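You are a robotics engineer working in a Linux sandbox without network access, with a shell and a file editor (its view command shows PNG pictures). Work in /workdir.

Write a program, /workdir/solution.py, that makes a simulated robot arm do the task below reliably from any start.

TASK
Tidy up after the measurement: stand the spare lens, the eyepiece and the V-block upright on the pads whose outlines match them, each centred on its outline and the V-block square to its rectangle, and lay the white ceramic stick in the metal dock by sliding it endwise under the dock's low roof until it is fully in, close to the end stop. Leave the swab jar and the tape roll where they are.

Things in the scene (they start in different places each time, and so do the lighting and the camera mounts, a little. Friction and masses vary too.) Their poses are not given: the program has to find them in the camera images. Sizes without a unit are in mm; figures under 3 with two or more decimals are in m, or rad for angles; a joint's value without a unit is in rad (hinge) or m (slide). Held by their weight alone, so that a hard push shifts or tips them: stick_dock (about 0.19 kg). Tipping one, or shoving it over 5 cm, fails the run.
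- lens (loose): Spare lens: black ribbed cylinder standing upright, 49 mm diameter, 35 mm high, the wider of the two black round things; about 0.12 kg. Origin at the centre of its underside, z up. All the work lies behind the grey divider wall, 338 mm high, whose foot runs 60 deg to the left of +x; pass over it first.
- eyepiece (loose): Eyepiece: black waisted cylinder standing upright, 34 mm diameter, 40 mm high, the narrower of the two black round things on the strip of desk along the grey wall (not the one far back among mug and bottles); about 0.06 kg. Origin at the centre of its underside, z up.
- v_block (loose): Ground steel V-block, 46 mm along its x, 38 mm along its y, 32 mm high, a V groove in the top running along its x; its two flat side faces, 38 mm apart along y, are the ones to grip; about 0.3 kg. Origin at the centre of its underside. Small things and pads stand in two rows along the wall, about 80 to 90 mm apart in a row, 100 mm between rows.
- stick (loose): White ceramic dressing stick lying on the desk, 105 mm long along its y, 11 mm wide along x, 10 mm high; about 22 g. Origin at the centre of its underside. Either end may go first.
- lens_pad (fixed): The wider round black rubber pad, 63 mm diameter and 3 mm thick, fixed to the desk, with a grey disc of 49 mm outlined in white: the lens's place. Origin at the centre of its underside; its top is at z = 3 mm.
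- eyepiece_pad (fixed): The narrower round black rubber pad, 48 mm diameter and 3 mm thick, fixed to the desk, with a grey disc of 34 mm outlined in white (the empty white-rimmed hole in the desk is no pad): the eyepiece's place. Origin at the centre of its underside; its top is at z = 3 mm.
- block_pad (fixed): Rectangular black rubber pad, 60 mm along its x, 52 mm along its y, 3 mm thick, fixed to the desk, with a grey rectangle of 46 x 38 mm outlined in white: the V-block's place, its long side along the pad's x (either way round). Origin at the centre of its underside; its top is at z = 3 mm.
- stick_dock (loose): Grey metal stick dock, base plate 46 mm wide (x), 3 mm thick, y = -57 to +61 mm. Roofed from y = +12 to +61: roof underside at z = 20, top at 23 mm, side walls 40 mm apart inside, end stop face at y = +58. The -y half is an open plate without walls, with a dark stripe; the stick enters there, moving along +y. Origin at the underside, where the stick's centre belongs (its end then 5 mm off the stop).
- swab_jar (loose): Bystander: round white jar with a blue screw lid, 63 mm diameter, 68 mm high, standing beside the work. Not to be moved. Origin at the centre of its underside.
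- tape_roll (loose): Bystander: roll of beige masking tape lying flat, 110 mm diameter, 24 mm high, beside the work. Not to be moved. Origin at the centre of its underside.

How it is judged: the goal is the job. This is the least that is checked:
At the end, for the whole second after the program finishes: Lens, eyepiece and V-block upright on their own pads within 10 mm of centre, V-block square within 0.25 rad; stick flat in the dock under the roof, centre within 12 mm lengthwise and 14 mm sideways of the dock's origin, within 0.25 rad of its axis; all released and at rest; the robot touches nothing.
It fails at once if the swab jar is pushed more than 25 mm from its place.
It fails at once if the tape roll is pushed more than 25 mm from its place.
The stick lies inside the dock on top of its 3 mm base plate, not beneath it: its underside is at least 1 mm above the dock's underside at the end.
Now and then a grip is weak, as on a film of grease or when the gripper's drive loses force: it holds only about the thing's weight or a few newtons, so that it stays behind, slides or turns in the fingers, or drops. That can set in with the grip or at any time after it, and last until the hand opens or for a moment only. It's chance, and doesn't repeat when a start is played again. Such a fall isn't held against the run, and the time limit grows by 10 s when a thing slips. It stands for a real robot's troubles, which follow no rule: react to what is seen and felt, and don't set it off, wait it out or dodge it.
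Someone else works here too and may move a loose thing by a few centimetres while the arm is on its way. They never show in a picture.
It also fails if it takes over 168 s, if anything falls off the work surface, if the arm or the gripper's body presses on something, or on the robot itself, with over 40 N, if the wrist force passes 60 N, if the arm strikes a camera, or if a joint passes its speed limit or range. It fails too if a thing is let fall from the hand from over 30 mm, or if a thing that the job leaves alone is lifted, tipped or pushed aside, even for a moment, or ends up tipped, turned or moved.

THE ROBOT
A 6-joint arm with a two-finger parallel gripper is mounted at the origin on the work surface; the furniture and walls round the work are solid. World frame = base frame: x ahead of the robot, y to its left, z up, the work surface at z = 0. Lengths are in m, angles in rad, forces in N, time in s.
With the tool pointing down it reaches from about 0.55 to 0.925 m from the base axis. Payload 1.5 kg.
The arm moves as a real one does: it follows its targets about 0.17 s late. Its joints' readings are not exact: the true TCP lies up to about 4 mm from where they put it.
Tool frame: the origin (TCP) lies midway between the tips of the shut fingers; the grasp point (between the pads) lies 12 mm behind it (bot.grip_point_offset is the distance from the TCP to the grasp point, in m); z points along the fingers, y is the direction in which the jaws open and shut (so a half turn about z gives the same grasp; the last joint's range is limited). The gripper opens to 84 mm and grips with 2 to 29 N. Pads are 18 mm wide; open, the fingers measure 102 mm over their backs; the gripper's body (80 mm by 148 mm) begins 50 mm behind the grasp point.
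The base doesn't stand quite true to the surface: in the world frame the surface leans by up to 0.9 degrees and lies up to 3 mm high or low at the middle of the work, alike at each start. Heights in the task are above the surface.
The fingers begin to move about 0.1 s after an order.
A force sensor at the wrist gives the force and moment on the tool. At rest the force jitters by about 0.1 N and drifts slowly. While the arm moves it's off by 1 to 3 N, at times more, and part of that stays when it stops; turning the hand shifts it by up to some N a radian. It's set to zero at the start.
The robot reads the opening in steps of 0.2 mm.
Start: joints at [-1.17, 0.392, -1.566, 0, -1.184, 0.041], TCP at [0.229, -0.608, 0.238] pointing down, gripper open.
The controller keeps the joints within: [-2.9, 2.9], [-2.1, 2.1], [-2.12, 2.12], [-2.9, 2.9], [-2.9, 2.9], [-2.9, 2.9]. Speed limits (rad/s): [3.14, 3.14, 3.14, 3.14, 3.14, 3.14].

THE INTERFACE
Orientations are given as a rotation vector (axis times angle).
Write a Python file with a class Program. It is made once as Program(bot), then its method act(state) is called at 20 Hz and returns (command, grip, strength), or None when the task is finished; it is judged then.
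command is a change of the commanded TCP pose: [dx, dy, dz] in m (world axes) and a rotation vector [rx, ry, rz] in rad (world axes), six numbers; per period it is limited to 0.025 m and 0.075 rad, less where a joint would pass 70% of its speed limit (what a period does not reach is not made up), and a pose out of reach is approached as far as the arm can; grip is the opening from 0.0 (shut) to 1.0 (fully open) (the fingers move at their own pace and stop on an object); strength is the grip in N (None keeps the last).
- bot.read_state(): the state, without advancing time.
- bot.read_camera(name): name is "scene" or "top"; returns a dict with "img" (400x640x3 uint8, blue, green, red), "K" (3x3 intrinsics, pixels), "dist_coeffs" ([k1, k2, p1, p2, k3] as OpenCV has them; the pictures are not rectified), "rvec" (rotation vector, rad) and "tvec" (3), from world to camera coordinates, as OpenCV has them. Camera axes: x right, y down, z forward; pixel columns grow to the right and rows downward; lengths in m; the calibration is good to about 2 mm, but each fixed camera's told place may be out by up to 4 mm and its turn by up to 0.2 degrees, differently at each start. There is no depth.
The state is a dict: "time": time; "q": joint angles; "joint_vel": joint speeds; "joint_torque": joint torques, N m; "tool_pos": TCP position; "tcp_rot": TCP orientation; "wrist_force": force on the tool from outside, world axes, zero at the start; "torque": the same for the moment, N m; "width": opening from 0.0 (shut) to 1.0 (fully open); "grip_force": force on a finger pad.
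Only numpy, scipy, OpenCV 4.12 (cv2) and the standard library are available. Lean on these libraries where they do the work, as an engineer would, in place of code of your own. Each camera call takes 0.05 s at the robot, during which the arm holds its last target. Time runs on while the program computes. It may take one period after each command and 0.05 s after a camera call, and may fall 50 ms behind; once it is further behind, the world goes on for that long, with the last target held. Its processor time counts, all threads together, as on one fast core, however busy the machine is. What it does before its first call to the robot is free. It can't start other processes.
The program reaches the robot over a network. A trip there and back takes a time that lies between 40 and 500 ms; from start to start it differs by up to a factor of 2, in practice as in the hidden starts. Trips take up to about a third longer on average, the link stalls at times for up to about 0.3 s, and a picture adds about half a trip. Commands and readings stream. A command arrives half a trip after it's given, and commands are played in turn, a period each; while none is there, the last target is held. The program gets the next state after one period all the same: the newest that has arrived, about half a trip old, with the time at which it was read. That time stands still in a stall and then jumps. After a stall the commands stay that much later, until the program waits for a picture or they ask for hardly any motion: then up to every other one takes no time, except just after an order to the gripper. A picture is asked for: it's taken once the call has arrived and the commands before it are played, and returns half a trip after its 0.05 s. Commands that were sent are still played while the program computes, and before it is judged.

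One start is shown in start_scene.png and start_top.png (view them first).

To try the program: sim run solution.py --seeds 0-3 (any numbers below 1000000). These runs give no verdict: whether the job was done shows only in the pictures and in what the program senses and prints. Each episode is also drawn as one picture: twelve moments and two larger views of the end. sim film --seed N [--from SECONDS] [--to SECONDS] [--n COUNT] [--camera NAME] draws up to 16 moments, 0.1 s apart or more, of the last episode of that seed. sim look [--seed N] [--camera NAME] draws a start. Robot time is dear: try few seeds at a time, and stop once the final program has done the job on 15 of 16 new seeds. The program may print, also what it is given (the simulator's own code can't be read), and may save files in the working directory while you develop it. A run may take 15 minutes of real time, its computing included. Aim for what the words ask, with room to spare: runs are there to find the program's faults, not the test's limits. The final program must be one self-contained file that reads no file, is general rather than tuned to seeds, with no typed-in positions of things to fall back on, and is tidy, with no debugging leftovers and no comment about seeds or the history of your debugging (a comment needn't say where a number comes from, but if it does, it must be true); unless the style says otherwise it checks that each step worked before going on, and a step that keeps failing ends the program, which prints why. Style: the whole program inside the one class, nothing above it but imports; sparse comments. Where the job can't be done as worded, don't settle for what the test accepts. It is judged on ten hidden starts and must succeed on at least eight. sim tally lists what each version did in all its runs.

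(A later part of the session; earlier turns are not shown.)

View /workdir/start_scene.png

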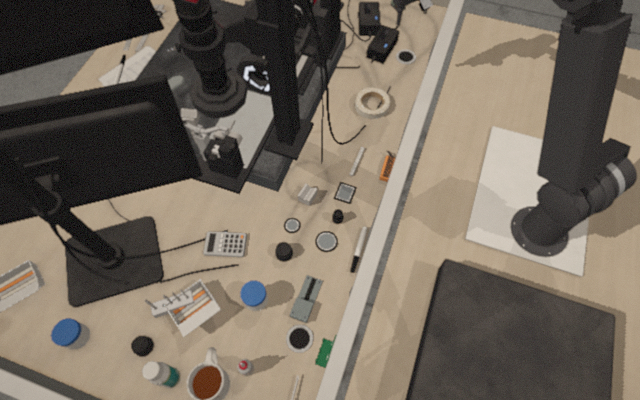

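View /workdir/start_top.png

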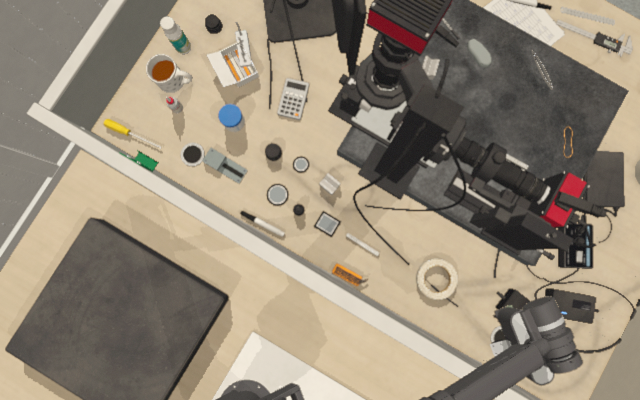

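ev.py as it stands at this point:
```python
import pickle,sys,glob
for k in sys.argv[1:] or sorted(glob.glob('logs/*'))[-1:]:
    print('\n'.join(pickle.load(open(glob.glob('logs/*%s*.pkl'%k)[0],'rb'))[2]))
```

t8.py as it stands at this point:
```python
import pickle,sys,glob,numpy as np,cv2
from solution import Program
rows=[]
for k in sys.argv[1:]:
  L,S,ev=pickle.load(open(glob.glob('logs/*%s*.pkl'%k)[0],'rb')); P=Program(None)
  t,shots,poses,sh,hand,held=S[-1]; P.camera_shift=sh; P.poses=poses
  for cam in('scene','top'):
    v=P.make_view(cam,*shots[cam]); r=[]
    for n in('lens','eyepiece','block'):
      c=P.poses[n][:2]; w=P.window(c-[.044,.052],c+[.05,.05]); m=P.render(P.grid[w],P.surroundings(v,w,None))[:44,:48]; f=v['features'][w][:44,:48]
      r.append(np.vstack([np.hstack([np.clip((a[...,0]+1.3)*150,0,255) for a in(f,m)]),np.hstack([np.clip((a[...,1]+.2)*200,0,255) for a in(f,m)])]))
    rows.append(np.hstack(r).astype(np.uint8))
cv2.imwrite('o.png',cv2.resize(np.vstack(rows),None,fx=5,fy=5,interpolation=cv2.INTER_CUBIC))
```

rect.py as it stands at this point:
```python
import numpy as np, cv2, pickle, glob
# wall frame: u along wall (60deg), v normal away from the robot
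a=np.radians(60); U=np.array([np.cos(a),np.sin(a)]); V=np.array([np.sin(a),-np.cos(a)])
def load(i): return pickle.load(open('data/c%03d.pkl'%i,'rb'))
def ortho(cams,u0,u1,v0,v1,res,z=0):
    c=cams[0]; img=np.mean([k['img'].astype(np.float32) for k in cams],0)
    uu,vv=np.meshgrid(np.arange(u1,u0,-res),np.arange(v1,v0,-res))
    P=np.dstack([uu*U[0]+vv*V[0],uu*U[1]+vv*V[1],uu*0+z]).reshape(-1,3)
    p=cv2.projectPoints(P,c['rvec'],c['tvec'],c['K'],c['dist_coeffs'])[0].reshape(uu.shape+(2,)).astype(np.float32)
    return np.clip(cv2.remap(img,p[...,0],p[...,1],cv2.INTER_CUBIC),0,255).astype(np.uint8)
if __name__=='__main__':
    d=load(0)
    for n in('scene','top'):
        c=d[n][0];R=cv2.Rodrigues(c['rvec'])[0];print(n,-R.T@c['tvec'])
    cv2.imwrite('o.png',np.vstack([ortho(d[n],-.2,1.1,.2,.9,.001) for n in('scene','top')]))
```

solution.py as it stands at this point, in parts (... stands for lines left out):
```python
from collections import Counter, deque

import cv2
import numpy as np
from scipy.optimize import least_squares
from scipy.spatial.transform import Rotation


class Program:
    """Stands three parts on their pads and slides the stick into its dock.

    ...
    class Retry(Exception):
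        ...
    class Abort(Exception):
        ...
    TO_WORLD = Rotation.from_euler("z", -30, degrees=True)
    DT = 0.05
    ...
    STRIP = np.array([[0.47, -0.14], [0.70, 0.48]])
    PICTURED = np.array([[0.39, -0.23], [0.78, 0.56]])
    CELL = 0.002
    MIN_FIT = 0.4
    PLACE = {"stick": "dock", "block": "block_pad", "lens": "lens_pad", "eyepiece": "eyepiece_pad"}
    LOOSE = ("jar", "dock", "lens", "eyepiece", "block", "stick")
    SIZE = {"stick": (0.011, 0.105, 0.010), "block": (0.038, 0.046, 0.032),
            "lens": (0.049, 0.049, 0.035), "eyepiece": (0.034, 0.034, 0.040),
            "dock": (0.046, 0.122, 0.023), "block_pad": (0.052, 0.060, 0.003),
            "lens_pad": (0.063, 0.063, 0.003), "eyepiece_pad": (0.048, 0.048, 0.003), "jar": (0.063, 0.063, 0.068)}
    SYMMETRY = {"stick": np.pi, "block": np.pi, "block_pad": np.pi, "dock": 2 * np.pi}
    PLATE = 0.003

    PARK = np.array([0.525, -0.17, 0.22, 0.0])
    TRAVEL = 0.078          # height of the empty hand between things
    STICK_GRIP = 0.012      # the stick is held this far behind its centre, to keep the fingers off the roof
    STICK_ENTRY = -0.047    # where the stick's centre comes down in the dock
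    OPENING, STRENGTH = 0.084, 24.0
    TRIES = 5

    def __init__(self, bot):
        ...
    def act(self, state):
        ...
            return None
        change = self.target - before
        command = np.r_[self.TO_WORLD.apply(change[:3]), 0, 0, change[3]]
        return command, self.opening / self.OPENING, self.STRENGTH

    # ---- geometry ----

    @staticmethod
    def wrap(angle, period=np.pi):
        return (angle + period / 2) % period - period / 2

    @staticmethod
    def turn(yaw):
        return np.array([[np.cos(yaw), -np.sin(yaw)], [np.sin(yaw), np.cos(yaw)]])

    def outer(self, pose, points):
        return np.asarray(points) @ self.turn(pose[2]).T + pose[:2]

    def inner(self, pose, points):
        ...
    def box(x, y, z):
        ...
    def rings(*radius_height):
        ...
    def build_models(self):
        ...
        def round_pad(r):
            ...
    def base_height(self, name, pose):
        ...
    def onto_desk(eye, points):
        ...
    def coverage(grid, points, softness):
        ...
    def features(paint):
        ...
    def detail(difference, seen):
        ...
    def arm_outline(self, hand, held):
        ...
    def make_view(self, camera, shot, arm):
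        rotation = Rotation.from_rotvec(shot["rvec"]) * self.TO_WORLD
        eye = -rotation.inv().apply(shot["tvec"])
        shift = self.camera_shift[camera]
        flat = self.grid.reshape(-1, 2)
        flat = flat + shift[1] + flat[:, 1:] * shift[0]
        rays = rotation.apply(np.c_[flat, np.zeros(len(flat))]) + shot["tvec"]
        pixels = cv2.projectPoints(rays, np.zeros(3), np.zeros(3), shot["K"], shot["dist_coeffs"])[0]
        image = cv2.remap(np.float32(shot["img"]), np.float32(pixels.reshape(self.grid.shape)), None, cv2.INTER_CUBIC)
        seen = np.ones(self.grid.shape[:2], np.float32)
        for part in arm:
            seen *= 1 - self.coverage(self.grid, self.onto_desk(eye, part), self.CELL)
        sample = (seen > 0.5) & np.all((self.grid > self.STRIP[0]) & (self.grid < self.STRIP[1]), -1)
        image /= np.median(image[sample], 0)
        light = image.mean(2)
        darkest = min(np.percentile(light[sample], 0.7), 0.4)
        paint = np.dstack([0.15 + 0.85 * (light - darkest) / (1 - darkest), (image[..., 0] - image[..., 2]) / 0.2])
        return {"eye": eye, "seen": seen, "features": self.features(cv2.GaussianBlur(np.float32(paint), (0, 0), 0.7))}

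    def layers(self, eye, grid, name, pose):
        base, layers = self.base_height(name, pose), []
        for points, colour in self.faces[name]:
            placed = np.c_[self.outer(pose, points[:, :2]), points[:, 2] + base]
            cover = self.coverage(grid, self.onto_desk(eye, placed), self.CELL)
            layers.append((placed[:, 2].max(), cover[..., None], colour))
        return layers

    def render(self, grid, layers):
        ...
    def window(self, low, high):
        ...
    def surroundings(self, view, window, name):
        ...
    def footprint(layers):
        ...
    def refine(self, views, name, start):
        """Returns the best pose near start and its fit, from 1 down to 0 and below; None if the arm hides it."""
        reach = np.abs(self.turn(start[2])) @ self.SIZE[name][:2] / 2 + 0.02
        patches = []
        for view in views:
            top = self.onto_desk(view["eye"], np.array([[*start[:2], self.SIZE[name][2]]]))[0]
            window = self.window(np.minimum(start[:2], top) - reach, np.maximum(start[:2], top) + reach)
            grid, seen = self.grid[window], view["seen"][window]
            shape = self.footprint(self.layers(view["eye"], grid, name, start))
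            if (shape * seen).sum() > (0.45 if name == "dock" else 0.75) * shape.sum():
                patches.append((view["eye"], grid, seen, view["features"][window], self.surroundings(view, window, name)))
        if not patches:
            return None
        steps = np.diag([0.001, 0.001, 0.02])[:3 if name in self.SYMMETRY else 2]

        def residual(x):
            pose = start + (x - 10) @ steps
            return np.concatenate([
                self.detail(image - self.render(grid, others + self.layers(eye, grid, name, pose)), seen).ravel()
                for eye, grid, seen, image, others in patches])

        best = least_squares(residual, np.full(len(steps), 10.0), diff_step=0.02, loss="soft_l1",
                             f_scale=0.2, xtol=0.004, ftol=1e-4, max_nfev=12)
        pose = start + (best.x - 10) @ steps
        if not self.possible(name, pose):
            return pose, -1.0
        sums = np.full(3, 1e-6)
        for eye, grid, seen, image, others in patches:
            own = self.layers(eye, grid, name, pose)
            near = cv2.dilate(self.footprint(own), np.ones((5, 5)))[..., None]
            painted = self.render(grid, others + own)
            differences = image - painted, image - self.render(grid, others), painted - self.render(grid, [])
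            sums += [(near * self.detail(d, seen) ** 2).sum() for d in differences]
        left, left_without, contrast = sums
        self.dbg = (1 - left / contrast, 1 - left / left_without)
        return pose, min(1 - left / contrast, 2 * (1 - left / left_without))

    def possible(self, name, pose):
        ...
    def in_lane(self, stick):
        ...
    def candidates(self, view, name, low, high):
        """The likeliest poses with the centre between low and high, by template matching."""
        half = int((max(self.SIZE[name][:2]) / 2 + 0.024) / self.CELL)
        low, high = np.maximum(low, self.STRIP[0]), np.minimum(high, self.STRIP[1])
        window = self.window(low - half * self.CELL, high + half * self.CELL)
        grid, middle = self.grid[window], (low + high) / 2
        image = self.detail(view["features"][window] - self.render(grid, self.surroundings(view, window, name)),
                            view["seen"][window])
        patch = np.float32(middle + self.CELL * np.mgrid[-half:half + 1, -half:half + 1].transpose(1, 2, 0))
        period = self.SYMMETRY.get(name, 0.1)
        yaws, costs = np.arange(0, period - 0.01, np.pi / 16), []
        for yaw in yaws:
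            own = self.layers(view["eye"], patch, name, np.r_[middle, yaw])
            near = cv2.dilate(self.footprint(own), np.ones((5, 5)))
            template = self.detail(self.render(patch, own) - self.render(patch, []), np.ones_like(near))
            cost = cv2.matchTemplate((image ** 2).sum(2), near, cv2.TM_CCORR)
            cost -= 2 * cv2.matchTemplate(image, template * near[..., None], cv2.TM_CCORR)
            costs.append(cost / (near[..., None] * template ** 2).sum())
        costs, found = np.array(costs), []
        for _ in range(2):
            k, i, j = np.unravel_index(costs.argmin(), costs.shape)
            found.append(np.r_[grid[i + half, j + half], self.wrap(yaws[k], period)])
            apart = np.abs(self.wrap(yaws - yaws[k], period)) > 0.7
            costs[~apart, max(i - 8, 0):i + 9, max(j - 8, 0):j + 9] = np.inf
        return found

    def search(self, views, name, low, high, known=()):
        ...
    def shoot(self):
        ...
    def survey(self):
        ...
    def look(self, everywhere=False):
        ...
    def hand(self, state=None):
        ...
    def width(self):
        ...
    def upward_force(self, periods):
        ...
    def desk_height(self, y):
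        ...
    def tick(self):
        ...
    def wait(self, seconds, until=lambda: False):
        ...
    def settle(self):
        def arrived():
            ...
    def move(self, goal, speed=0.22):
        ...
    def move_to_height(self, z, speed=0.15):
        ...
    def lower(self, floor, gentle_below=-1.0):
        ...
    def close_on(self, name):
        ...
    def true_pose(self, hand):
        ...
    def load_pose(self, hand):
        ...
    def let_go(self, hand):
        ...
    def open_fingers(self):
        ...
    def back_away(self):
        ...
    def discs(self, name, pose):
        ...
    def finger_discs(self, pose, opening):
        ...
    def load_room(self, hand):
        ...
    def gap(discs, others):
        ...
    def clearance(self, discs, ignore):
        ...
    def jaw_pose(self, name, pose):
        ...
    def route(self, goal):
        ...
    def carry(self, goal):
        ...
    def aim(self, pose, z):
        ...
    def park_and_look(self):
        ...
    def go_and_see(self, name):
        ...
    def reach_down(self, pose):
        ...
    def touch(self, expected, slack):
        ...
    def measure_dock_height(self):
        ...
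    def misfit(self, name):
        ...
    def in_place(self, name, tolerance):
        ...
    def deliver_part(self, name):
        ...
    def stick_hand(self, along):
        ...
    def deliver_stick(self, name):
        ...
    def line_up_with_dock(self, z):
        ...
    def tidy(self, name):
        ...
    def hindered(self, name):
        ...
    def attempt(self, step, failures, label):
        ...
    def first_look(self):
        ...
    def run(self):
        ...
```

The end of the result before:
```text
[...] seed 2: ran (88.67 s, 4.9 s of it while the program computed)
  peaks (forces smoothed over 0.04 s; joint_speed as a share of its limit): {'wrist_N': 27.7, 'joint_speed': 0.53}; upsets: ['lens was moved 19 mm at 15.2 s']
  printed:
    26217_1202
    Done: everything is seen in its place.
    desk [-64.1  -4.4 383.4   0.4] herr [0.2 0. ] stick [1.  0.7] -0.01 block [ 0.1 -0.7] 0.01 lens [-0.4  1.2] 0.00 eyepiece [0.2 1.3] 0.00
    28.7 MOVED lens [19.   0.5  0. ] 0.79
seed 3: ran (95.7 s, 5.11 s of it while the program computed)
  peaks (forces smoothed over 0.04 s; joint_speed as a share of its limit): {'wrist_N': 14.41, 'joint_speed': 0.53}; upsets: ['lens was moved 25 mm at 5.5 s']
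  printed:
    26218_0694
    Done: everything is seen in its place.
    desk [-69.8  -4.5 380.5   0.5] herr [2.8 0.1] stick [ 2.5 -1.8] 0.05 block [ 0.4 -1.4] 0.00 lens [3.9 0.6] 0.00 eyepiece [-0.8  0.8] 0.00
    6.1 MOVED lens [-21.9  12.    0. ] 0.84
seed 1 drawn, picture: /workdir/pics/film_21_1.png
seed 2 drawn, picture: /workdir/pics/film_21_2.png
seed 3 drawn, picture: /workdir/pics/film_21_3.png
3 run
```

```bash
cd /workdir; python3 ev.py 26217_1202 26218_0694; python3 t8.py 26217_1202 26218_0694
```

View /workdir/pics/film_21_3.png

```text
6.3 look [ 538.7 -146.1   79. ] cpu 0.18 jar 0.90 [0. 0. 0.] dock 0.94 [-0.  -0.5 -0.1] lens 0.81 [ 0. -0.  0.] eyepiece 0.78 [-0.  0.  0.] block 0.89 [ 0.  -0.   0.1] stick 0.96 [0. 0. 0.]
12.8 lower floor -7.0 -1.4 took 4.8 F 15.5
16.1 look [530.8 293.7  74.3] cpu 0.51 jar 0.88 [-0.1 -0.1  0. ] dock 0.85 [-0.2  0.8  0. ] eyepiece 0.28 LOST block 0.61 [ 0.3 -0.4  0.2] stick 0.97 [ 0.3 -0.3 -0.2]
20.7 lower floor -16.4 0.4 took 2.5 F 10.3
22.8 lower floor 2.9 None took 1.4 F 0.4
23.6 close stick 10.1 24.0
23.6 route cpu 0.11 [ 580.   353.4  580.  -112.3  541.3 -142.3]
28.7 look [ 541.9 -142.4   30.1] cpu 0.33 jar 0.90 [0.1 0.1 0. ] dock 0.94 [ 0.  -1.5 -0.2] lens 0.79 [19.   0.5  0. ] eyepiece 0.78 [-0. -0.  0.] block 0.89 [-0.3  0.4 -0.3]
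28.7 MOVED lens [19.   0.5  0. ] 0.79
28.7 route cpu 0.00 [539.7 -98.9]
33.1 lower floor 4.7 None took 2.9 F 0.6
36.1 lower floor 1.2 None took 1.4 F 0.3
38.4 look [ 538.3 -137.7   74.7] cpu 0.17 jar 0.89 [0. 0. 0.] dock 0.94 [-0.   0.2 -0. ] lens 0.79 [0. 0. 0.] eyepiece 0.79 [-0. -0.  0.] block 0.89 [ 0.  -0.   0.1] stick 0.97 [ 1.   0.8 -0.6]
40.6 look [527.8   0.3  75.1] cpu 0.14 jar 0.90 [0. 0. 0.] lens 0.80 [0. 0. 0.] eyepiece 0.79 [-0. -0.  0.] block 0.92 [0.  0.2 0.4]
45.4 lower floor 6.1 None took 3.1 F 1.3
46.2 close block 37.7 24.0
46.2 route cpu 0.00 [533.7 161. ]
50.4 lower floor 8.9 10.3 took 3.1 F 11.6
52.6 look [534.9  89.2  76.4] cpu 0.17 jar 0.91 [-0. -0.  0.] dock 0.90 [-0.   1.8  0.1] lens 0.79 [0. 0. 0.] eyepiece 0.80 [ 0. -0.  0.] block 0.94 [-0.2 -0.1 -0.2] stick 0.95 [-0.  -0.7  0.6]
54.9 look [649.8 233.7  78.3] cpu 0.20 jar 0.92 [-0.4  0.1  0. ] dock 0.87 [-0.  -0.5  0.1] lens 0.85 [-0.2  0.2  0. ] block 0.93 [ 0.3 -0.6  0.4] stick 0.95 [-0.1 -0.1  0. ]
59.6 lower floor 8.5 None took 2.9 F 1.6
60.5 close lens 43.8 23.8
60.5 route cpu 0.07 None
66.4 lower floor 8.4 10.0 took 3.3 F 9.6
68.5 look [600.7  51.1  76.1] cpu 0.21 jar 0.85 [ 0.4 -0.   0. ] dock 0.94 [ 0.4 -0.2 -0.2] lens 0.74 [-0.8  1.7  0. ] eyepiece 0.85 [ 0.1 -0.7  0. ] block 0.94 [-0.2  0.6 -0.4] stick 0.96 [ 0.   0.5 -0.1]
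70.4 look [634.4 153.7  76.8] cpu 0.16 jar 0.89 [-0.  -0.1  0. ] dock 0.89 [-0.2  0.3  0.1] eyepiece 0.85 [ 0. -0.  0.] block 0.94 [-0.1 -0.1 -0. ] stick 0.95 [-0.2 -0.6  0.5]
75.4 lower floor 7.6 None took 3.4 F 0.5
76.2 close eyepiece 30.7 24.0
76.2 route cpu 0.00 [527.5 233.3]
80.9 lower floor 9.7 16.7 took 3.4 F 27.5
82.9 look [527.9 171.7  77.2] cpu 0.31 jar 0.91 [0. 0. 0.] dock 0.90 [-0.  -0.9  0.1] lens 0.65 [ 0.2 -0.5  0. ] eyepiece 0.49 [0.2 1.2 0. ] stick 0.96 [ 0.1  0.2 -0.9]
86.2 look [ 525.  -169.7  221. ] cpu 0.49 jar 0.89 [0. 0. 0.] dock 0.94 [-0.  -0.2 -0.1] lens 0.69 [0.1 0.  0. ] eyepiece 0.61 [0.1 0.2 0. ] block 0.93 [ 0.3 -0.5  0.6] stick 0.97 [0.1 0.9 0. ]
6.1 look [ 536.6 -151.2   79. ] cpu 0.30 jar 0.95 [0. 0. 0.] dock 0.80 [ 0.2 -1.   0. ] lens 0.84 [-21.9  12.    0. ] eyepiece 0.80 [0. 0. 0.] block 0.96 [ 0. -0. -0.] stick 0.98 [-0.  0.  0.]
6.1 MOVED lens [-21.9  12.    0. ] 0.84
13.0 lower floor -7.0 -1.5 took 5.0 F 13.9
16.2 look [524.9 289.5  74.4] cpu 0.17 jar 0.94 [-0.  0.  0.] dock 0.95 [-0.4  1.  -0.3] lens 0.83 [0. 0. 0.] eyepiece 0.80 [0.  0.7 0. ] block 0.95 [-0.1 -0.1 -0.1] stick 0.90 [-0.1 -0.2 -0.3]
20.3 lower floor -16.5 0.5 took 2.2 F 6.6
22.3 lower floor 3.0 None took 1.3 F 0.4
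23.1 close stick 10.1 24.0
23.1 route cpu 0.12 None
28.8 look [ 538.6 -147.8   30.5] cpu 0.19 jar 0.95 [ 0. -0.  0.] dock 0.76 [ 0.1 -2.1 -0.5] lens 0.84 [ 0. -0.  0.] eyepiece 0.79 [ 0.  -0.5  0. ] block 0.96 [0.1 0.1 0. ]
28.8 route cpu 0.00 [ 537.1 -104.8]
33.2 lower floor 4.7 None took 3.0 F 0.4
36.0 lower floor 1.2 None took 1.2 F 0.8
38.3 look [ 536.3 -143.2   74.7] cpu 0.61 jar 0.95 [-0.  0.  0.] dock 0.75 [-0.2  1.   0.2] lens 0.84 [ 0. -0.  0.] eyepiece 0.80 [-0. -0.  0.] block 0.96 [-0.   0.   0.1] stick 0.87 [2.3 0.7 2.6]
41.8 look [643.9 225.7  77.9] cpu 0.19 jar 0.97 [-0.1  0.4  0. ] dock 0.97 [0.2 1.  0.6] lens 0.80 [0. 0. 0.] eyepiece 0.80 [ 0. -0.  0.] block 0.83 [-1.3  0.3  1. ] stick 0.98 [ 0.8 -1.8 -1.7]
46.2 lower floor 8.6 None took 2.8 F 0.8
47.1 close block 37.7 24.0
47.1 route cpu 0.00 [519.3 231. ]
51.6 lower floor 9.8 11.9 took 3.1 F 12.8
53.8 look [525.2 160.5  77.3] cpu 0.18 jar 0.94 [ 0.1 -0.4  0. ] dock 0.97 [ 0.  -0.  -0.2] block 0.78 [-0.9 -0.5  1.4] stick 0.98 [ 0.  -0.  -0.1]
55.8 look [599.5  54.5  76.7] cpu 0.29 jar 0.93 [ 0. -0.  0.] dock 0.94 [ 0.2  0.1 -0.4] lens -0.61 LOST eyepiece 0.70 [ 0.1 -0.6  0. ] block 0.96 [ 1.1 -0.6 -1.1] stick 0.98 [ 0.2  0.1 -0.2]
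58.4 look [ 524.8 -169.3  219.1] cpu 0.22 jar 0.95 [0. 0. 0.] dock 0.84 [-0.1 -0.7  0.5] lens 0.86 [ 0. -0.  0.] eyepiece 0.82 [-0.2  0.5  0. ] block 0.95 [ 0.1 -0.4 -0.1] stick 0.89 [-0.6  1.1  2.4]
64.1 lower floor 6.7 None took 3.0 F 1.0
65.0 close lens 44.9 23.7
65.0 route cpu 0.00 [529.3  69.4]
69.6 lower floor 7.9 9.8 took 3.5 F 15.0
71.7 look [531.4   0.7  75.5] cpu 0.28 jar 0.95 [0. 0. 0.] lens 0.54 [2.3 0.7 0. ] eyepiece 0.72 [ 0.1 -0.4  0. ] block 0.94 [ 0.1 -0.   0.1]
73.8 look [528.4  85.4  76.8] cpu 0.26 jar 0.95 [0. 0. 0.] dock 0.96 [-0.   1.1  0.2] eyepiece -0.27 LOST block 0.93 [-0.1 -0.1  0. ] stick 0.98 [ 0.5 -1.2 -2. ]
76.5 look [ 524.8 -169.2  219.5] cpu 0.21 jar 0.95 [0. 0. 0.] dock 0.85 [-0.  -1.  -0.3] lens 0.84 [ 1.6 -0.1  0. ] eyepiece 0.81 [-0.1  0.4  0. ] block 0.95 [ 0.   0.1 -0.1] stick 0.91 [-0.8  1.3  2.5]
82.6 lower floor 7.0 None took 3.3 F 0.4
83.5 close eyepiece 31.1 24.0
83.5 route cpu 0.00 [628.3 204.3]
88.5 lower floor 9.5 None took 3.6 F 0.5
90.5 look [632.2 142.9  77. ] cpu 0.27 jar 0.95 [0. 0. 0.] dock 0.91 [ 0.2 -0.1  0.3] lens 0.80 [ 0.1 -0.1  0. ] eyepiece 0.50 [-0.9  0.8  0. ] block 0.96 [-0.1  0.4 -0.2] stick 0.98 [ 0.9 -1.5 -2.7]
93.4 look [ 524.7 -169.3  219.4] cpu 0.23 jar 0.95 [0. 0. 0.] dock 0.85 [-0.1  0.1 -0.2] lens 0.83 [-0.1  0.   0. ] eyepiece 0.71 [ 0.2 -0.   0. ] block 0.95 [ 0.1 -0.4  0. ] stick 0.91 [-0.7  1.1  2.4]
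```

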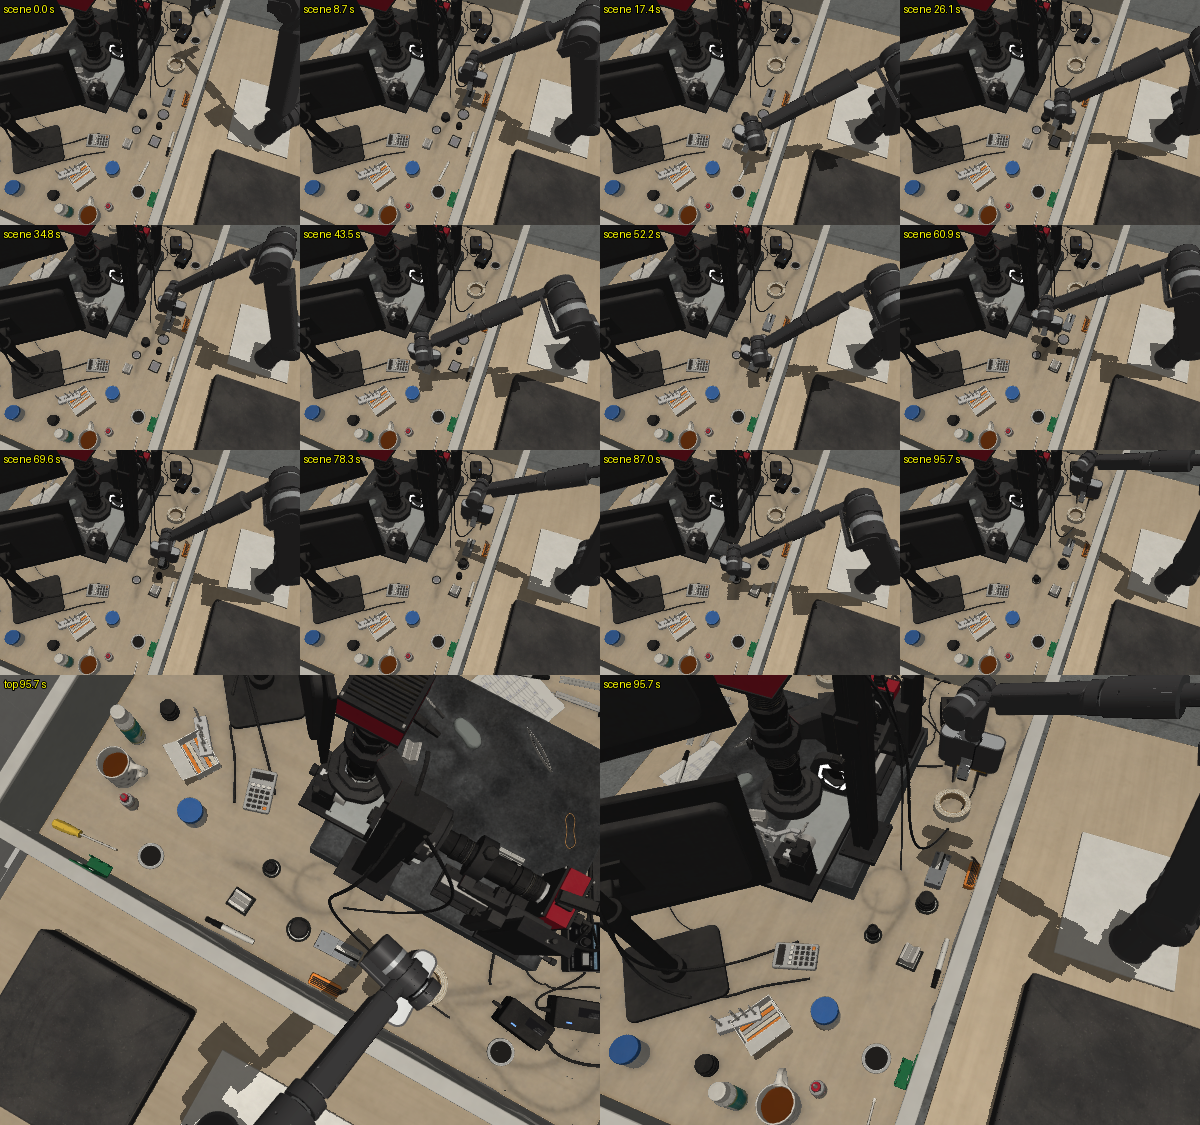

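```bash
cd /workdir; python3 - <<'E'
import pickle,numpy as np,cv2
from solution import Program
from rect import ortho
np.set_printoptions(precision=1,suppress=True,linewidth=200)
L,S,ev=pickle.load(open('logs/26217_1202.pkl','rb')); P=Program(None)
for st,tg,op,h in L[::4]:
    if 75<st['time']<81.6: print('%.2f'%st['time'],P.hand(st)*[1e3,1e3,1e3,57],st['wrist_force'],round(st['width']*84,1),round(st['grip_force'],1))
rows=[]
for k,ts in (('26218_0694',(55.8,73.8,71.7,38.3)),('26217_1202',(82.9,))):
  L,S,ev=pickle.load(open('logs/%s.pkl'%k,'rb'))
  for t in ts:
    s=min(S,key=lambda s:abs(s[0]-t)); P.camera_shift=s[3]; v=P.make_view('scene',*s[1]['scene'])
    o=ortho([s[1]['scene'][0]],-.14,.40,.48,.70,.002)[::-1,::-1]; f=v['features'][45:155,45:315]
    g=lambda a:np.dstack([np.clip(a,0,255)]*3).astype(np.uint8)
    rows.append(np.hstack([o[:110,:270],g((f[...,0]+1.3)*150),g((f[...,1]+.2)*200)]))
cv2.imwrite('o.png',cv2.resize(np.vstack(rows),None,fx=2.4,fy=2.4,interpolation=cv2.INTER_CUBIC))
E
```

View /workdir/o.png

```text
75.17 [634.9 216.2  11.4   0. ] [-0.7 -0.8 -0. ] 60.1 0.0
75.38 [634.8 216.2   8.4   0. ] [-1.1 -0.7  0.2] 60.1 0.0
75.58 [634.9 216.2   8.    0. ] [-1.2 -0.9  0.2] 60.1 0.0
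75.78 [634.9 216.2   8.    0. ] [-1.2 -0.9  0.2] 53.1 0.0
75.97 [634.9 216.2   8.    0. ] [-1.5 -1.   0.1] 32.1 0.0
76.18 [634.9 216.2   8.    0. ] [-1.2 -0.9  0.4] 30.7 24.0
76.38 [634.9 216.2   8.    0. ] [-1.4 -1.   0.2] 30.7 24.0
76.58 [634.9 216.2   8.    0. ] [-1.3 -0.9  0.4] 30.7 24.0
76.78 [632.1 215.1  16.2   0. ] [-0.5 -1.4 -1.4] 30.7 24.0
76.97 [633.9 215.8  37.6   0. ] [-0.6 -0.4 -0. ] 30.3 24.0
77.18 [630.7 216.1  45.8  -0.2] [-0.3 -1.2  0. ] 30.1 24.0
77.38 [601.3 220.4  45.3  -0.2] [-0.1 -0.9 -0.9] 30.1 24.0
77.58 [562.3 227.   45.7  -0.1] [ 0.1 -0.5 -1. ] 30.1 24.0
77.78 [534.7 231.6  45.8  -0. ] [-0.9 -0.2 -0.4] 30.1 24.0
77.97 [528.6 233.   45.3  -0. ] [-0.8 -0.6 -0.8] 30.1 24.0
78.17 [527.9 233.1  45.   -0. ] [-0.9 -0.9 -0.9] 30.1 24.0
78.38 [527.6 233.1  45.1  -0. ] [-0.8 -0.8 -0.9] 30.1 24.0
78.58 [527.7 233.3  45.   -0. ] [-0.8 -1.  -0.9] 30.1 24.0
78.78 [528.5 233.7  44.    0. ] [-0.9 -0.6 -0.4] 30.1 24.0
78.97 [527.8 233.4  39.9   0. ] [-0.5 -0.8 -0.3] 30.1 24.0
79.17 [527.7 233.4  37.5   0. ] [-0.7 -0.8 -0.5] 30.1 24.0
79.38 [527.5 233.2  33.6   0. ] [-0.8 -0.4 -0.4] 30.1 24.0
79.58 [527.5 233.3  30.8   0. ] [-0.9 -0.7 -0.2] 30.1 24.0
79.78 [527.5 233.2  27.2   0. ] [-0.6 -0.9 -0.4] 30.1 24.0
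79.98 [527.5 233.2  24.1   0. ] [-0.7 -0.8 -0.5] 30.1 24.0
80.18 [527.5 233.2  20.6   0. ] [-1.1 -0.6 -0.5] 30.1 24.0
80.38 [527.6 233.5  17.7   0. ] [-1.4  2.5  7.7] 30.1 24.1
80.58 [527.5 234.7  16.8   0.1] [-6.   5.6 24. ] 30.1 24.4
80.78 [527.4 234.8  16.6   0.1] [-6.   4.6 24.1] 30.1 24.4
80.98 [527.3 234.8  16.7   0.1] [-4.1  3.6 20.2] 30.1 24.4
81.18 [527.3 234.8  16.7   0.1] [-3.8  3.6 19.7] 30.1 24.3
81.38 [527.3 234.8  16.7   0.1] [-3.9  3.5 19.9] 30.1 24.3
81.58 [526.7 234.4  16.2   0.1] [-0.4 -0.8 -0. ] 44.7 0.0
```

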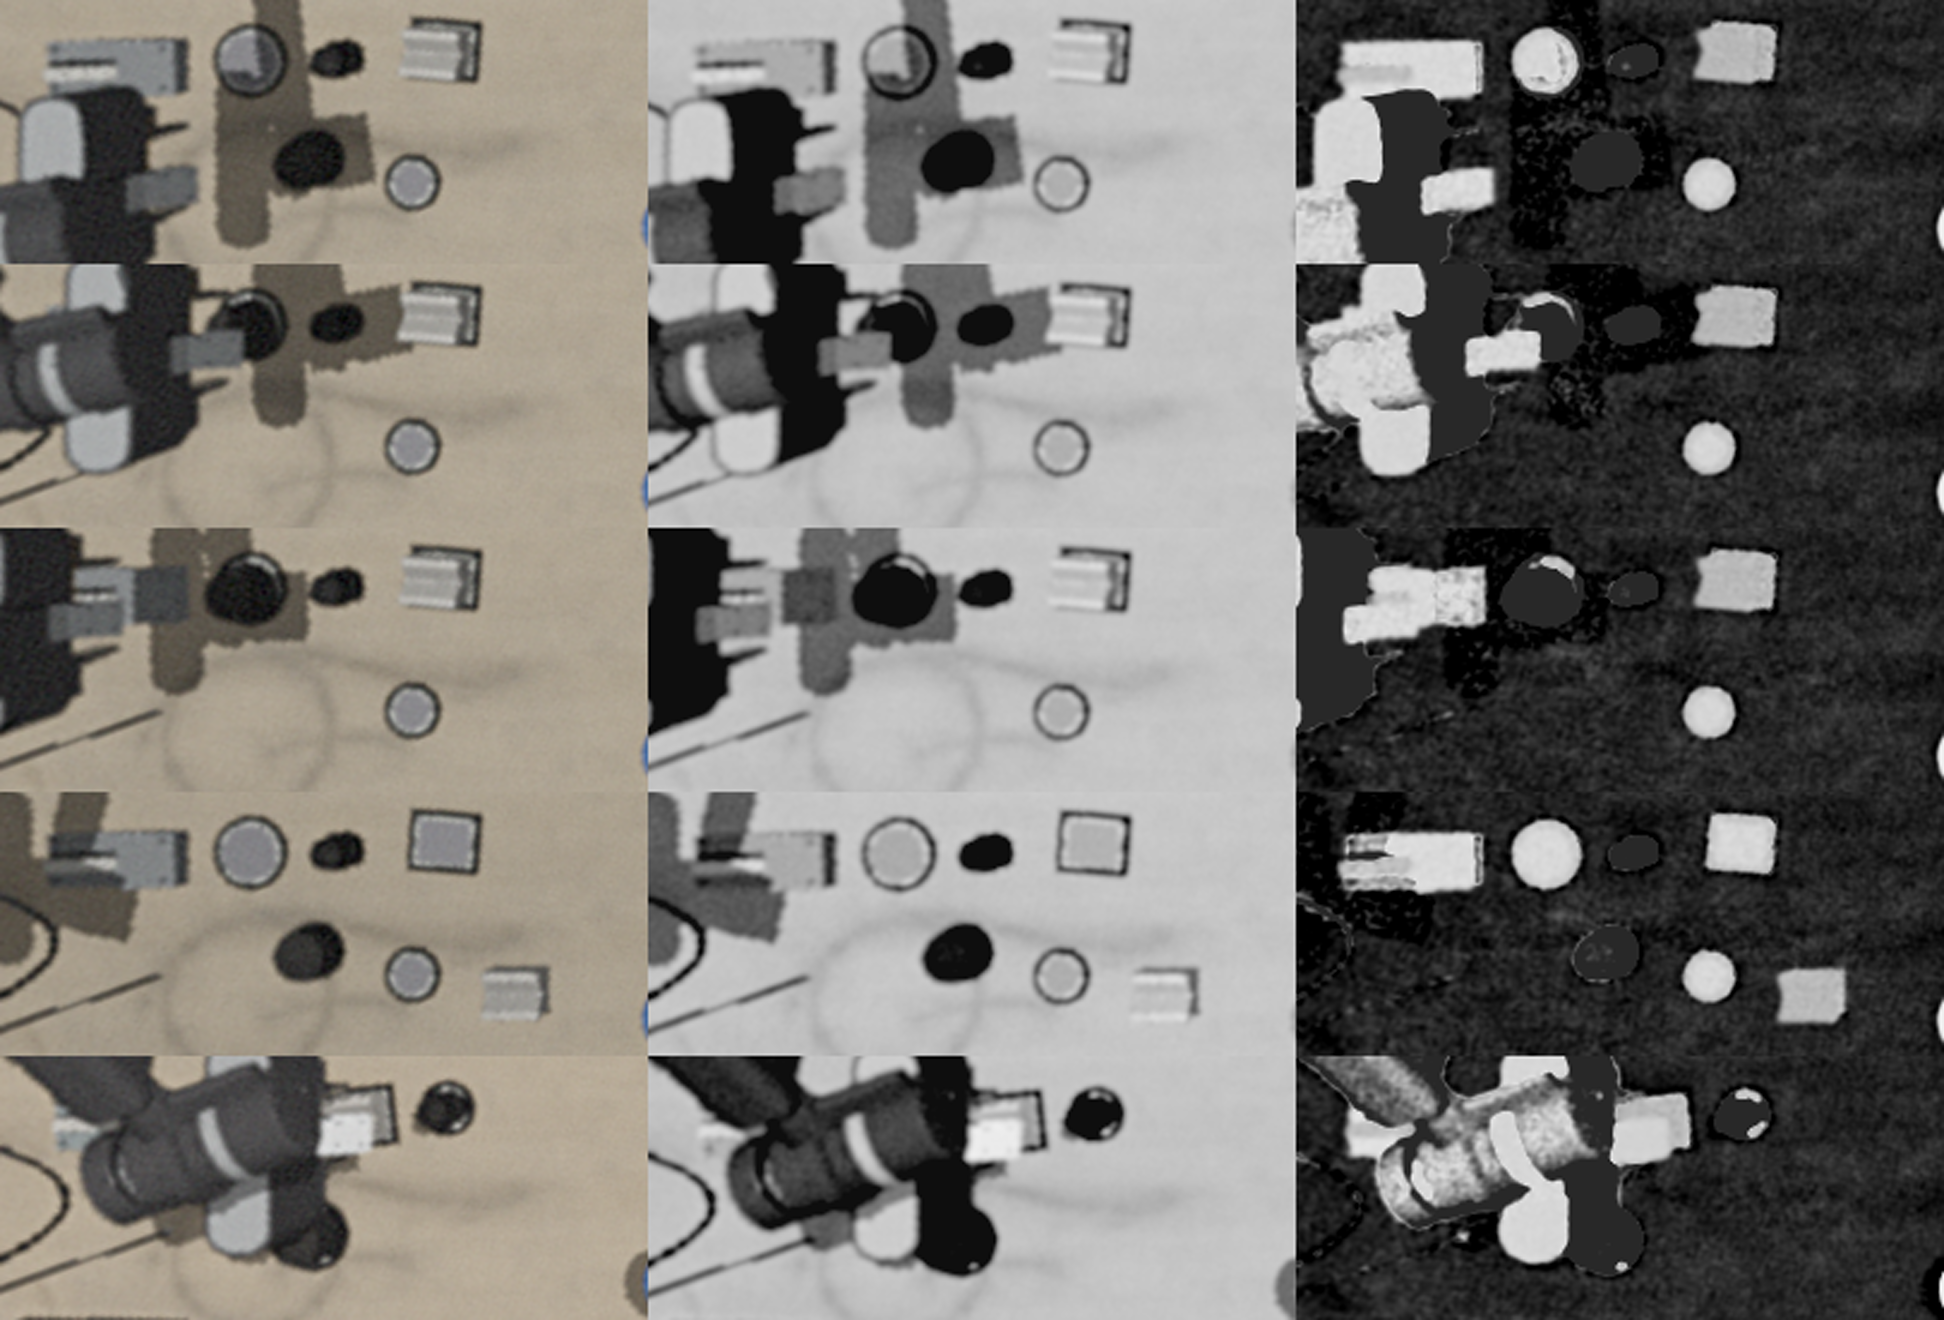

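```bash
cd /workdir; cat > t10.py <<'E'
import pickle,sys,glob,numpy as np
from multiprocessing import Pool
from solution import Program
np.set_printoptions(precision=2,suppress=True,linewidth=250)
def one(f):
  L,S,ev=pickle.load(open(f,'rb')); P=Program(None); R={}
  for i in range(1,len(S)):
    t,shots,poses,sh,hand,held=S[i]; P.camera_shift=sh; P.poses=dict(S[-1][2]); first=S[2][2] if 'lens' in S[2][2] else poses
    P.poses=dict(poses)
    V=[P.make_view(c,*s) for c,s in shots.items()]
    for n in ('dock','lens','eyepiece','block','stick'):
      if n in poses:
        r=P.refine(V,n,poses[n])
        if r and np.hypot(*(r[0]-poses[n])[:2])<.008: R.setdefault((n,P.base_height(n,poses[n])>0),[]).append(np.r_[r[0]*[1e3,1e3,57],r[1]])
  out=[]
  for k,a in R.items():
    a=np.array(a); d=a[:,:3]-np.median(a[:,:3],0); ok=np.hypot(d[:,0],d[:,1])<10; out.append((k,np.c_[d,a[:,3]][ok]))
  return out
if __name__=='__main__':
  A={}
  for o in Pool(4).map(one,[f for f in glob.glob('logs/*.pkl') if '24834' not in f]):
    for k,a in o: A.setdefault(k,[]).append(a)
  for k in sorted(A):
    a=np.vstack(A[k]); print(k,len(a),'fit',np.percentile(a[:,3],[0,5,20,50]),'rms',np.sqrt((a[:,:3]**2).mean(0)),'max',np.abs(a[:,:3]).max(0))
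E
export OPENBLAS_NUM_THREADS=1; python3 t10.py; cp solution.py v_before_shade.py
python3 - <<'E'
s=open('solution.py').read()
def rep(a,b):
    global s
    assert s.count(a)==1,(s.count(a),a); s=s.replace(a,b)
def between(a,b,new):
    global s
    i=s.index(a); j=s.index(b,i); s=s[:i]+new+s[j:]
between('        return {"eye": eye','    def layers','''        paint = cv2.GaussianBlur(np.float32(paint), (0, 0), 0.7)
        # The desk's own shading, carried on under the things from the nearest bare desk.
        bare = cv2.erode(np.uint8((paint[..., 0] > 0.38) & (paint[..., 1] < 0.2 * paint[..., 0])), np.ones((3, 3)))
        nearest = distance_transform_edt(1 - bare, return_distances=False, return_indices=True)
        return {"eye": eye, "grid": self.grid, "seen": seen, "features": self.features(paint),
                "shade": paint[..., 0][tuple(nearest)]}

    def crop(self, view, low, high):
        low, high = [np.maximum(np.int32((p - self.PICTURED[0]) / self.CELL), 0) for p in (low, high)]
        window = np.s_[low[0]:high[0] + 1, low[1]:high[1] + 1]
        return {key: value if key == "eye" else value[window] for key, value in view.items()}

''')
between('    def layers','    @staticmethod\n    def footprint','''    def layers(self, view, name, pose):
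        base, layers = self.base_height(name, pose), []
        for points, colour in self.faces[name]:
            placed = np.c_[self.outer(pose, points[:, :2]), points[:, 2] + base]
            cover = self.coverage(view["grid"], self.onto_desk(view["eye"], placed), self.CELL)
            if name in self.FLAT: colour = colour * (self.MIX + (1 - self.MIX) * view["shade"][..., None])
            layers.append((placed[:, 2].max(), cover[..., None], colour))
        return layers

    def render(self, view, layers):
        paint = view["shade"][..., None] * np.float32([1, 0])
        for _, cover, colour in sorted(layers, key=lambda layer: layer[0]):
            paint += cover * (colour - paint)
        return self.features(cv2.GaussianBlur(paint, (0, 0), 1.1))

    def surroundings(self, view, name):
        low, high = view["grid"][0, 0] - 0.07, view["grid"][-1, -1] + 0.07
        near = [n for n, pose in self.poses.items() if n != name and np.all((low < pose[:2]) & (pose[:2] < high))]
        return [layer for n in near for layer in self.layers(view, n, self.poses[n])]

''')
between('            window = self.window(np.minimum','        if not patches','''            patch = self.crop(view, np.minimum(start[:2], top) - reach, np.maximum(start[:2], top) + reach)
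            shape = self.footprint(self.layers(patch, name, start))
            if (shape * patch["seen"]).sum() > (0.45 if name == "dock" else 0.75) * shape.sum():
                patches.append((patch, self.surroundings(patch, name)))
''')
between('                self.detail(image - self.render(grid, others + self.layers','        best = least','''                self.detail(p["features"] - self.render(p, others + self.layers(p, name, pose)), p["seen"]).ravel()
                for p, others in patches])

''')
between('        for eye, grid, seen, image, others in patches:\n            own','        left, left_without','''        for patch, others in patches:
            own = self.layers(patch, name, pose)
            near = cv2.dilate(self.footprint(own), np.ones((5, 5)))[..., None]
            image, painted = patch["features"], self.render(patch, others + own)
            differences = image - painted, image - self.render(patch, others), painted - self.render(patch, [])
            sums += [(near * self.detail(d, patch["seen"]) ** 2).sum() for d in differences]
''')
between('        window = self.window(low - half','        period = ','''        area = self.crop(view, low - half * self.CELL, high + half * self.CELL)
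        image = self.detail(area["features"] - self.render(area, self.surroundings(area, name)), area["seen"])
        middle = (low + high) / 2
        grid = np.float32(middle + self.CELL * np.mgrid[-half:half + 1, -half:half + 1].transpose(1, 2, 0))
        patch = {"eye": view["eye"], "grid": grid, "shade": np.ones(grid.shape[:2], np.float32)}
''')
rep('self.layers(view["eye"], patch, name, np.r_[middle, yaw])','self.layers(patch, name, np.r_[middle, yaw])')
rep('np.r_[grid[i + half, j + half]','np.r_[area["grid"][i + half, j + half]')
rep('from scipy.optimize','from scipy.ndimage import distance_transform_edt\nfrom scipy.optimize')
rep('    PLATE = 0.003\n','    PLATE = 0.003\n    FLAT=();MIX=0\n')
open('solution.py','w').write(s)
E
echo; python3 t10.py
sed -i 's/FLAT=();MIX=0/FLAT=("lens_pad","eyepiece_pad","block_pad","dock","stick");MIX=0/' solution.py; echo; python3 t10.py
sed -i 's/;MIX=0/;MIX=.5/' solution.py; echo; python3 t10.py
```

```text
('block', False) 15 fit [0.61 0.77 0.88 0.92] rms [0.36 0.28 0.4 ] max [1.35 0.9  1.05]
('block', True) 24 fit [0.78 0.86 0.9  0.94] rms [0.28 0.39 0.31] max [1.19 0.97 1.14]
('dock', False) 44 fit [0.66 0.79 0.87 0.92] rms [0.12 0.58 0.2 ] max [0.34 1.55 0.73]
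('eyepiece', False) 35 fit [-0.27  0.53  0.72  0.79] rms [0.2  0.47 0.  ] max [0.77 1.39 0.  ]
('eyepiece', True) 8 fit [0.49 0.49 0.54 0.68] rms [0.12 0.29 0.  ] max [0.16 0.57 0.  ]
('lens', False) 24 fit [-0.61  0.69  0.77  0.83] rms [0.21 0.19 0.  ] max [0.91 0.61 0.  ]
('lens', True) 15 fit [0.54 0.6  0.67 0.77] rms [0.43 0.14 0.  ] max [1.6  0.53 0.  ]
('stick', False) 8 fit [0.9  0.91 0.94 0.97] rms [0.07 0.22 0.16] max [0.13 0.3  0.25]
('stick', True) 32 fit [0.86 0.9  0.95 0.96] rms [0.18 0.62 0.78] max [0.61 2.11 2.91]

('block', False) 15 fit [0.57 0.73 0.91 0.93] rms [0.24 0.27 0.48] max [0.82 0.6  1.37]
('block', True) 24 fit [0.79 0.85 0.9  0.94] rms [0.29 0.62 0.18] max [1.27 2.49 0.51]
('dock', False) 44 fit [0.64 0.78 0.86 0.92] rms [0.14 0.62 0.25] max [0.36 1.76 0.91]
('eyepiece', False) 35 fit [-0.2   0.33  0.53  0.65] rms [0.24 0.51 0.  ] max [0.77 1.29 0.  ]
('eyepiece', True) 8 fit [0.39 0.43 0.53 0.61] rms [0.14 0.13 0.  ] max [0.22 0.21 0.  ]
('lens', False) 24 fit [0.44 0.46 0.61 0.65] rms [0.11 0.29 0.  ] max [0.25 1.23 0.  ]
('lens', True) 15 fit [0.5  0.51 0.59 0.72] rms [0.59 0.28 0.  ] max [2.2  0.99 0.  ]
('stick', False) 8 fit [0.82 0.86 0.94 0.97] rms [0.08 0.33 0.14] max [0.13 0.48 0.23]
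('stick', True) 32 fit [0.81 0.9  0.95 0.97] rms [0.27 0.99 0.91] max [0.81 2.71 3.11]

('block', False) 15 fit [0.57 0.73 0.91 0.93] rms [0.24 0.27 0.48] max [0.82 0.6  1.37]
('block', True) 24 fit [0.83 0.87 0.91 0.93] rms [0.32 0.82 0.4 ] max [1.28 3.42 1.21]
('dock', False) 44 fit [0.56 0.78 0.87 0.92] rms [0.13 0.62 0.23] max [0.35 1.94 0.95]
('eyepiece', False) 35 fit [-0.2   0.33  0.53  0.65] rms [0.23 0.51 0.  ] max [0.77 1.32 0.  ]
('eyepiece', True) 8 fit [0.03 0.07 0.2  0.36] rms [0.27 1.23 0.  ] max [0.47 1.93 0.  ]
('lens', False) 24 fit [0.44 0.46 0.61 0.65] rms [0.11 0.29 0.  ] max [0.25 1.22 0.  ]
('lens', True) 15 fit [0.44 0.49 0.55 0.66] rms [0.38 0.46 0.  ] max [1.15 1.04 0.  ]
('stick', False) 8 fit [0.92 0.93 0.94 0.97] rms [0.07 0.19 0.15] max [0.13 0.25 0.24]
('stick', True) 32 fit [0.78 0.87 0.92 0.96] rms [0.23 0.76 0.59] max [0.73 1.82 2.18]

('block', False) 15 fit [0.57 0.73 0.91 0.93] rms [0.24 0.27 0.48] max [0.82 0.6  1.37]
('block', True) 24 fit [0.81 0.87 0.91 0.94] rms [0.29 0.56 0.29] max [1.3  2.24 0.75]
('dock', False) 44 fit [0.65 0.8  0.87 0.92] rms [0.14 0.61 0.2 ] max [0.39 1.78 0.83]
('eyepiece', False) 35 fit [-0.2   0.33  0.53  0.65] rms [0.23 0.51 0.  ] max [0.77 1.28 0.  ]
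('eyepiece', True) 8 fit [0.29 0.35 0.47 0.56] rms [0.22 0.27 0.  ] max [0.41 0.42 0.  ]
('lens', False) 24 fit [0.44 0.46 0.61 0.65] rms [0.11 0.29 0.  ] max [0.25 1.23 0.  ]
('lens', True) 15 fit [0.52 0.55 0.62 0.71] rms [0.51 0.33 0.  ] max [1.81 1.01 0.  ]
('stick', False) 8 fit [0.89 0.9  0.94 0.97] rms [0.07 0.2  0.15] max [0.13 0.26 0.24]
('stick', True) 32 fit [0.87 0.91 0.95 0.96] rms [0.25 0.85 0.61] max [1.11 2.63 1.84]
```

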